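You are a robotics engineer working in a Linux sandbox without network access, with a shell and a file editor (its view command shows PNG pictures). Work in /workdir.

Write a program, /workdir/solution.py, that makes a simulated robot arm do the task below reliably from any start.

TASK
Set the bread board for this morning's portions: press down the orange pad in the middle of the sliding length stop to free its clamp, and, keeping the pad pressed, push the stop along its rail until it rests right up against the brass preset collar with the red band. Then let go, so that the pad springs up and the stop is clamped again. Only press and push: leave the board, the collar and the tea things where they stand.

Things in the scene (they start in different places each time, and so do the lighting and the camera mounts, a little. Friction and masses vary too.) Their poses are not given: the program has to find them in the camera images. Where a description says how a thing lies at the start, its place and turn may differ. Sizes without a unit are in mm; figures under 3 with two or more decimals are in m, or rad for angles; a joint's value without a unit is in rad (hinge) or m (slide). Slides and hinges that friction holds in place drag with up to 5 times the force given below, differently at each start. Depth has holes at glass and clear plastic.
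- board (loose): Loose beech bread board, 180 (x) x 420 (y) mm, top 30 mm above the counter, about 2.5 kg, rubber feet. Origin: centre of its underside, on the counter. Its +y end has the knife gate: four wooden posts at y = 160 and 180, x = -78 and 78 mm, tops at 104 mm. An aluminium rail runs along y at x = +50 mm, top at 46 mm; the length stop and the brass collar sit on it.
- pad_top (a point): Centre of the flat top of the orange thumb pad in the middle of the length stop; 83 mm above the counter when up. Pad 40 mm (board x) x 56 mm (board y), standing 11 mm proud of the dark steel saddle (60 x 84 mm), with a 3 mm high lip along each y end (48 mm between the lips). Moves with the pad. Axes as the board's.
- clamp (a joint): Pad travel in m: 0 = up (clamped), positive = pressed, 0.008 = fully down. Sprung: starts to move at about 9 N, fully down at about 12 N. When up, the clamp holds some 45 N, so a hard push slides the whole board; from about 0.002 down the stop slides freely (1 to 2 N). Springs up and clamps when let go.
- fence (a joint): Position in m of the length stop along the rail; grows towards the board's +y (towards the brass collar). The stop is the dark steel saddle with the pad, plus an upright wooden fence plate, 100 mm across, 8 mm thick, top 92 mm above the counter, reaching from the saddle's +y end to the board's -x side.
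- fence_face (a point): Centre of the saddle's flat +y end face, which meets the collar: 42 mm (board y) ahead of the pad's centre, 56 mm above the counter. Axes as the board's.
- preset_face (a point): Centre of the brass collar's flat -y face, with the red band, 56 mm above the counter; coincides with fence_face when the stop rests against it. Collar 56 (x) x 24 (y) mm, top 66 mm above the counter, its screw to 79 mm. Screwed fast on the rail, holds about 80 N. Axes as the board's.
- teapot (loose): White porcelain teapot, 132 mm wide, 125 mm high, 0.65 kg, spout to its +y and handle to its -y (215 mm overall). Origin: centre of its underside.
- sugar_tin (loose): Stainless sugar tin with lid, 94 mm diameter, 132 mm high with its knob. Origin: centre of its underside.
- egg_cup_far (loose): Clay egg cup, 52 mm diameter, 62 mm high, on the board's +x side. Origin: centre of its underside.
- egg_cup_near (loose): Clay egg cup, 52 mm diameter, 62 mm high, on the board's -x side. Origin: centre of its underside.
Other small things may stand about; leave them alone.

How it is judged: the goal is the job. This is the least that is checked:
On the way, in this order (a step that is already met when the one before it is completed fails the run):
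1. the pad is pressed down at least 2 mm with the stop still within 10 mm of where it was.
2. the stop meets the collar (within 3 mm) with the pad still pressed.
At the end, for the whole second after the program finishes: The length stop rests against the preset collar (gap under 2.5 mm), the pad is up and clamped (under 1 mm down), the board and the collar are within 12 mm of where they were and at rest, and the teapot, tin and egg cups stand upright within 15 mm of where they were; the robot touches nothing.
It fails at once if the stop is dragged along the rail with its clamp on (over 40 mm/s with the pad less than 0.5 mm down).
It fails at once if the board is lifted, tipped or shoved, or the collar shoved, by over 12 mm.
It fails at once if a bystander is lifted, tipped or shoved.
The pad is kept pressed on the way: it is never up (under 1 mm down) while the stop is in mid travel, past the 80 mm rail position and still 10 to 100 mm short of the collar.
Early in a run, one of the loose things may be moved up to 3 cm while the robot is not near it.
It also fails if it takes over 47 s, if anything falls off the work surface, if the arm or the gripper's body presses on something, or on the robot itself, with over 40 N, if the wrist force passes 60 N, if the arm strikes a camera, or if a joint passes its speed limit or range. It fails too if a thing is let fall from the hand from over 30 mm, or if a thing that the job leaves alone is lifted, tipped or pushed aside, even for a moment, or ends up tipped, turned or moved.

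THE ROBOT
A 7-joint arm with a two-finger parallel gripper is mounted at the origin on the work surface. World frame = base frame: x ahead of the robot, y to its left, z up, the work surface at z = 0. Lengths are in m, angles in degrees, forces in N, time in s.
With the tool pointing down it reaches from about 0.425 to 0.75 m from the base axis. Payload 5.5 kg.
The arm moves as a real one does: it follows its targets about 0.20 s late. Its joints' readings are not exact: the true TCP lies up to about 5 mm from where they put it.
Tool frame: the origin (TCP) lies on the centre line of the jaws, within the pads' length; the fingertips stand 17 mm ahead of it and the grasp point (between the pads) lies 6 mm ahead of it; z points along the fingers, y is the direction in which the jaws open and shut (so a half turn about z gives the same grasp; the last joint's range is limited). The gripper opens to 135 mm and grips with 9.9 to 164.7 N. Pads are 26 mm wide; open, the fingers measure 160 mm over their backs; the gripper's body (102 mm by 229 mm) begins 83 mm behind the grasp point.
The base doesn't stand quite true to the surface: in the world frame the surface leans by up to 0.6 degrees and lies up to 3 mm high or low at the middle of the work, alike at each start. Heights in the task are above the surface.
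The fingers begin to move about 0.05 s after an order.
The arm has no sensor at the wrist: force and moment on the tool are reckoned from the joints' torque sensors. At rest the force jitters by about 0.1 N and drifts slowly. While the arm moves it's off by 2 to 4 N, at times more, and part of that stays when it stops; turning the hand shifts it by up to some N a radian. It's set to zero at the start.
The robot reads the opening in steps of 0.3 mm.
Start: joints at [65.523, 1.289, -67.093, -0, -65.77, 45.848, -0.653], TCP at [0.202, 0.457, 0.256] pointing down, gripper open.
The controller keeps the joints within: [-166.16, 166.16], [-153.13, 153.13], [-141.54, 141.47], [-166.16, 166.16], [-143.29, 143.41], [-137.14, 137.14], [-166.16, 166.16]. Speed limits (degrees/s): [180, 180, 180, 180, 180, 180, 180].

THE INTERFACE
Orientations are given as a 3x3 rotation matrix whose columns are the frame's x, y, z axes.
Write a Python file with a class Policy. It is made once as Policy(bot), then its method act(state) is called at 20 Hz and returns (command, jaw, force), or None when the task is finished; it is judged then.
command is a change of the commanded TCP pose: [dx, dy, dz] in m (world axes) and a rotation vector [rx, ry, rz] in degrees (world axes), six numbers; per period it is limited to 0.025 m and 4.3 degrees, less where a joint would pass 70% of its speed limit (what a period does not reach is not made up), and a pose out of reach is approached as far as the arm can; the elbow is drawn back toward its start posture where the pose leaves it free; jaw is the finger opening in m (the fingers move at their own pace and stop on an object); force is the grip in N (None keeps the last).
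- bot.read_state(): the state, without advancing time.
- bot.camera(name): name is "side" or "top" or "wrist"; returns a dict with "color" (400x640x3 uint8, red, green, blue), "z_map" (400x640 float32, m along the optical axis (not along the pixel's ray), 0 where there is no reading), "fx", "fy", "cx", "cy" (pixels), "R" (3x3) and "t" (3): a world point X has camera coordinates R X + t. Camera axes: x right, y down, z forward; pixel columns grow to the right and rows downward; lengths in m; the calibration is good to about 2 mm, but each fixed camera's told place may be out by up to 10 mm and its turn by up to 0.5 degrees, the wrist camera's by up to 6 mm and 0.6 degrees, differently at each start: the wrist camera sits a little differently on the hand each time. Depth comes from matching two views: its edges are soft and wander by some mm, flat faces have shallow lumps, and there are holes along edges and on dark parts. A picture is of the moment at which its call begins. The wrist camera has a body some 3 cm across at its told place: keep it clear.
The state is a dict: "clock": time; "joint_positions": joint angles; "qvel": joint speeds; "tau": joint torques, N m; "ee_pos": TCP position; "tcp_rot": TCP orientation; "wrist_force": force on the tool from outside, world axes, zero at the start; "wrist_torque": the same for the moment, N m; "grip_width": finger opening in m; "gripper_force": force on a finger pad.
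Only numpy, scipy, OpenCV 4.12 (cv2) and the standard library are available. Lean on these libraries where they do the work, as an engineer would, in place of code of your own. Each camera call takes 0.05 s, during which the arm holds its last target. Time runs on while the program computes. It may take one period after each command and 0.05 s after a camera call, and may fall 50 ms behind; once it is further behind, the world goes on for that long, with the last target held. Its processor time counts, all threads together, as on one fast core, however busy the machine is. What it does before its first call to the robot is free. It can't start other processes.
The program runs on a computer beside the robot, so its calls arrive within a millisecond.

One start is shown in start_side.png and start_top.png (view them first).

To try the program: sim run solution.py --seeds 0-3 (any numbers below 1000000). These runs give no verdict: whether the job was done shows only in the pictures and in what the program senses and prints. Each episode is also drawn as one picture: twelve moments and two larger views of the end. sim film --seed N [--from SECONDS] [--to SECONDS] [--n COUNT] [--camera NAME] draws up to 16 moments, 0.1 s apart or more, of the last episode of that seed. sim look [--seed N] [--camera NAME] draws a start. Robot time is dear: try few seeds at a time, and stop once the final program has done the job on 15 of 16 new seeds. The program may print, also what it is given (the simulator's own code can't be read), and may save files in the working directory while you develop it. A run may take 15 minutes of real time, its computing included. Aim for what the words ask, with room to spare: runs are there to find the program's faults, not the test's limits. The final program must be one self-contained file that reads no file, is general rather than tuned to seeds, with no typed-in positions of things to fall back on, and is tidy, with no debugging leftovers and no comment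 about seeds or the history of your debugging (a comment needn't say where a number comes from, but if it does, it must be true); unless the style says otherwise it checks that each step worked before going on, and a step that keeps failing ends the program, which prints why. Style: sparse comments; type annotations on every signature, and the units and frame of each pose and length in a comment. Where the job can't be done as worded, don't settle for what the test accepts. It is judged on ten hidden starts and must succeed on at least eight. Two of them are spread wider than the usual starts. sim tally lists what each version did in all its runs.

View /workdir/start_side.png

View /workdir/start_top.png

```bash
cd /workdir; ls -la; sim --help; sim run --help; sim look --help; nproc; python3 -c "import matplotlib; print(1)"
```

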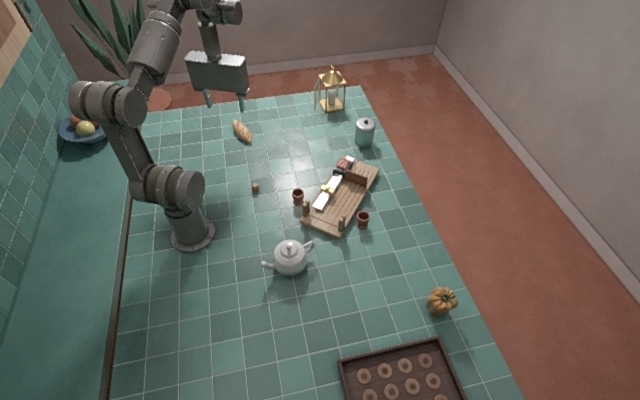

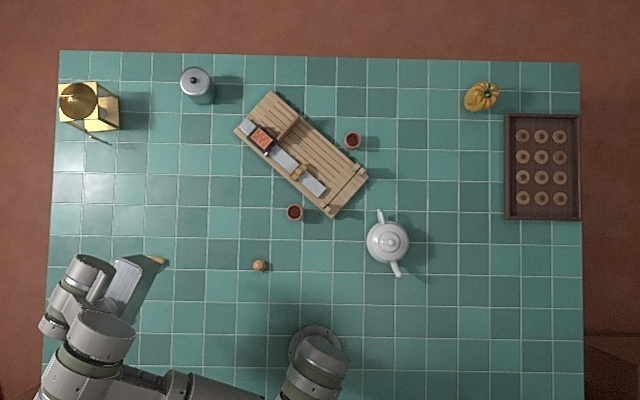

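```text
total 724
drwxr-xr-x  3 agent agent   4096 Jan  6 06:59 .
drwxr-xr-x 23 root  root    4096 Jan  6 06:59 ..
drwxr-xr-x  2 agent agent   4096 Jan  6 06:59 pics
-rw-r--r--  1 agent agent 346321 Jan  1  1970 start_side.png
-rw-r--r--  1 agent agent 380652 Jan  1  1970 start_top.png
usage: sim [-h] {run,look,film,tally} ...

positional arguments:
  {run,look,film,tally}

options:
  -h, --help            show this help message and exit
usage: sim run [-h] [--seeds SEEDS] [--film] program

positional arguments:
  program

options:
  -h, --help     show this help message and exit
  --seeds SEEDS
  --film
usage: sim look [-h] [--seed SEED] [--camera CAMERA]

options:
  -h, --help       show this help message and exit
  --seed SEED
  --camera CAMERA
4
Traceback (most recent call last):
  File "<string>", line 1, in <module>
    import matplotlib; print(1)
    ^^^^^^^^^^^^^^^^^
ModuleNotFoundError: No module named 'matplotlib'
```

```bash
cd /workdir; for s in 1 2 3 4 5 6 7 8; do sim look --seed $s --camera top; done; sim look --seed 1 --camera wrist; ls pics
```

```text
picture: /workdir/pics/look_1.png
picture: /workdir/pics/look_2.png
picture: /workdir/pics/look_3.png
picture: /workdir/pics/look_4.png
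picture: /workdir/pics/look_5.png
picture: /workdir/pics/look_6.png
picture: /workdir/pics/look_7.png
picture: /workdir/pics/look_8.png
picture: /workdir/pics/look_9.png
look_1.png
look_2.png
look_3.png
look_4.png
look_5.png
look_6.png
look_7.png
look_8.png
look_9.png
```

```bash
cd /workdir; python3 -c "
import cv2,numpy as np
im=[cv2.imread(f'pics/look_{i}.png') for i in range(1,10)]
print([i.shape for i in im])
im=[cv2.resize(i,(640,400)) for i in im]
cv2.imwrite('m.png',np.vstack([np.hstack(im[i*3:i*3+3]) for i in range(3)]))"
```

View /workdir/m.png

```text
[(400, 640, 3), (400, 640, 3), (400, 640, 3), (400, 640, 3), (400, 640, 3), (400, 640, 3), (400, 640, 3), (400, 640, 3), (400, 640, 3)]
```

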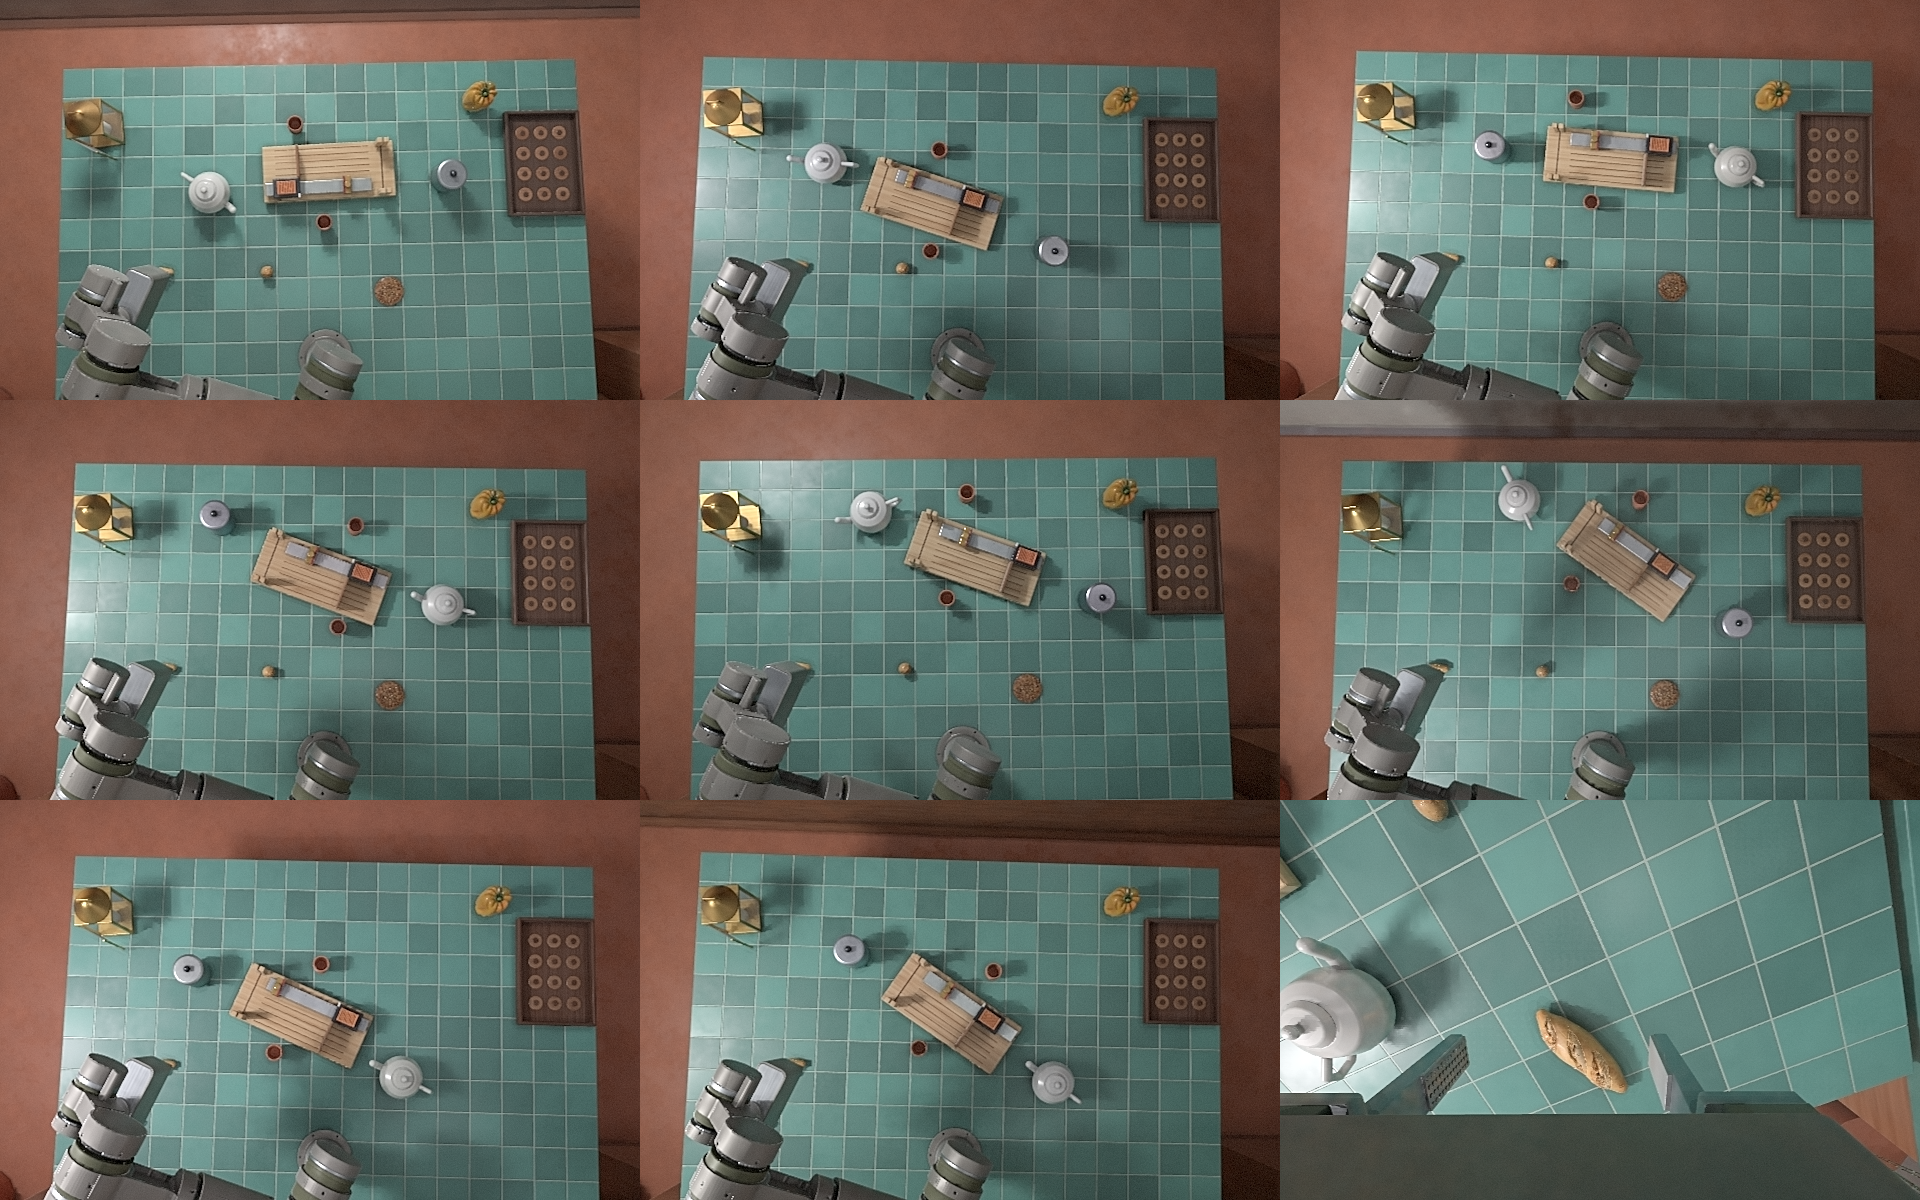

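```bash
cd /workdir; mkdir -p d; cat > probe.py <<'E'
import numpy as np, pickle, time
class Policy:
    def __init__(s,bot):
        s.bot=bot
        d={n:bot.camera(n) for n in ('top','side','wrist')}
        d['st']=bot.read_state()
        pickle.dump(d,open(f'/workdir/d/start_{time.time():.0f}.pkl','wb'))
        np.set_printoptions(precision=4,suppress=True)
        print(d['st'])
        for n in ('top','side','wrist'):
            c=d[n];print(n,c['fx'],c['fy'],c['cx'],c['cy'],c['R'],-c['R'].T@c['t'])
        c=d['wrist'];R=d['st']['tcp_rot'];print(R.T@c['R'].T,R.T@(-c['R'].T@c['t']-d['st']['ee_pos']))
    def act(s,st): return None
E
sim run probe.py --seeds 0-2; ls d
```

```text
seed 0: ran (1.45 s)
  peaks (forces smoothed over 0.04 s; joint_speed as a share of its limit): {'wrist_N': 0.05, 'joint_speed': 0.0}
  printed:
    {'clock': 0.15, 'joint_positions': array([ 65.5233,   1.3165, -67.1258,   0.0047, -65.7845,  45.849 ,
            -0.6526]), 'qvel': array([-0.1696,  0.0302,  0.0602, -0.0199,  0.1939,  0.2284, -0.0907]), 'tau': array([ -0.123 , -40.4196,  39.6763,  -1.6649,   6.0417,  -0.0729,
            -0.0619]), 'ee_pos': array([0.2018, 0.4571, 0.255 ]), 'tcp_rot': array([[-0.4039, -0.9148, -0.0006],
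           [-0.9148,  0.4039, -0.0012],
           [ 0.0013,  0.0001, -1.    ]]), 'wrist_force': array([ 0.0128, -0.0091,  0.0239]), 'wrist_torque': array([-0.0071, -0.0128, -0.0041]), 'gripper_force': 0.0, 'grip_width': 0.13509}
    top 486.31642574489535 486.31642574489535 321.9983994960013 195.75519036694172 [[-0.0102 -0.9999 -0.002 ]
     [-0.9975  0.0103 -0.0701]
     [ 0.0701  0.0013 -0.9975]] [ 0.4011 -0.0069  1.5516]
    side 373.02523435767523 373.02523435767523 319.4392288014995 199.77607399816068 [[ 0.975  -0.2222 -0.0022]
     [-0.1718 -0.7475 -0.6417]
     [ 0.141   0.626  -0.767 ]] [ 0.29   -0.933   1.2169]
    wrist 285.3470796747927 285.3470796747927 315.2105014319443 200.47935893357433 [[-0.9148  0.4039  0.001 ]
     [ 0.3847  0.8705  0.3071]
     [ 0.1232  0.2813 -0.9517]] [0.1403 0.3777 0.4328]
    [[-0.     -0.9513 -0.3084]
     [ 1.     -0.0003  0.0008]
     [-0.0009 -0.3084  0.9513]] [ 0.0977  0.0242 -0.1777]
seed 1: ran (1.45 s)
  peaks (forces smoothed over 0.04 s; joint_speed as a share of its limit): {'wrist_N': 0.05, 'joint_speed': 0.0}
  printed:
    {'clock': 0.15, 'joint_positions': array([ 65.5235,   1.3166, -67.1264,   0.0048, -65.7851,  45.8482,
            -0.6532]), 'qvel': array([-0.0361, -0.1704, -0.1357,  0.1417, -0.1759,  0.0368,  0.1189]), 'tau': array([ -0.151 , -40.4018,  39.746 ,  -1.76  ,   6.0772,  -0.0659,
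            -0.011 ]), 'ee_pos': array([0.2018, 0.4571, 0.255 ]), 'tcp_rot': array([[-0.4039, -0.9148, -0.0006],
           [-0.9148,  0.4039, -0.0012],
           [ 0.0013,  0.0001, -1.    ]]), 'wrist_force': array([ 0.0122, -0.0304,  0.0418]), 'wrist_torque': array([-0.003 ,  0.003 , -0.0088]), 'gripper_force': 0.0, 'grip_width': 0.13509}
    top 486.31642574489535 486.31642574489535 321.9983994960013 195.75519036694172 [[-0.02   -0.9998 -0.0089]
     [-0.9968  0.0207 -0.0777]
     [ 0.0779  0.0073 -0.9969]] [0.3787 0.0051 1.5696]
    side 373.02523435767523 373.02523435767523 319.4392288014995 199.77607399816068 [[ 0.9677 -0.251  -0.0231]
     [-0.2085 -0.7455 -0.6331]
     [ 0.1416  0.6174 -0.7738]] [ 0.2898 -0.9191  1.2318]
    wrist 285.3470796747927 285.3470796747927 315.2105014319443 200.47935893357433 [[-0.9148  0.4039  0.001 ]
     [ 0.3847  0.8705  0.3071]
     [ 0.1232  0.2813 -0.9517]] [0.1403 0.3777 0.4328]
    [[-0.     -0.9513 -0.3084]
     [ 1.     -0.0003  0.0008]
     [-0.0009 -0.3084  0.9513]] [ 0.0977  0.0242 -0.1777]
seed 2: ran (1.45 s)
  peaks (forces smoothed over 0.04 s; joint_speed as a share of its limit): {'wrist_N': 0.05, 'joint_speed': 0.0}
  printed:
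    {'clock': 0.15, 'joint_positions': array([ 65.5237,   1.3172, -67.1262,   0.0044, -65.7845,  45.8485,
            -0.6534]), 'qvel': array([ 0.1149, -0.014 ,  0.1435, -0.0071, -0.1484, -0.1005, -0.0122]), 'tau': array([ -0.1801, -40.44  ,  39.6912,  -1.725 ,   6.0948,  -0.0896,
             0.0596]), 'ee_pos': array([0.2018, 0.4571, 0.255 ]), 'tcp_rot': array([[-0.4039, -0.9148, -0.0006],
           [-0.9148,  0.4039, -0.0012],
           [ 0.0013,  0.0001, -1.    ]]), 'wrist_force': array([-0.0603, -0.102 , -0.0074]), 'wrist_torque': array([ 0.0056, -0.0119,  0.0102]), 'gripper_force': 0.0, 'grip_width': 0.13509}
    top 486.31642574489535 486.31642574489535 321.9983994960013 195.75519036694172 [[ 0.014  -0.9998  0.0162]
     [-0.9969 -0.0152 -0.0768]
     [ 0.077  -0.0151 -0.9969]] [0.3937 0.0202 1.5794]
    side 373.02523435767523 373.02523435767523 319.4392288014995 199.77607399816068 [[ 0.9707 -0.2402  0.0078]
     [-0.183  -0.7599 -0.6237]
     [ 0.1558  0.604  -0.7816]] [ 0.2872 -0.9128  1.2543]
    wrist 285.3470796747927 285.3470796747927 315.2105014319443 200.47935893357433 [[-0.9148  0.4039  0.001 ]
     [ 0.3847  0.8705  0.3071]
     [ 0.1232  0.2813 -0.9517]] [0.1403 0.3777 0.4328]
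    [[-0.     -0.9513 -0.3084]
     [ 1.     -0.0003  0.0008]
     [-0.0009 -0.3084  0.9513]] [ 0.0977  0.0242 -0.1777]
3 run
start_1799218809.pkl
```

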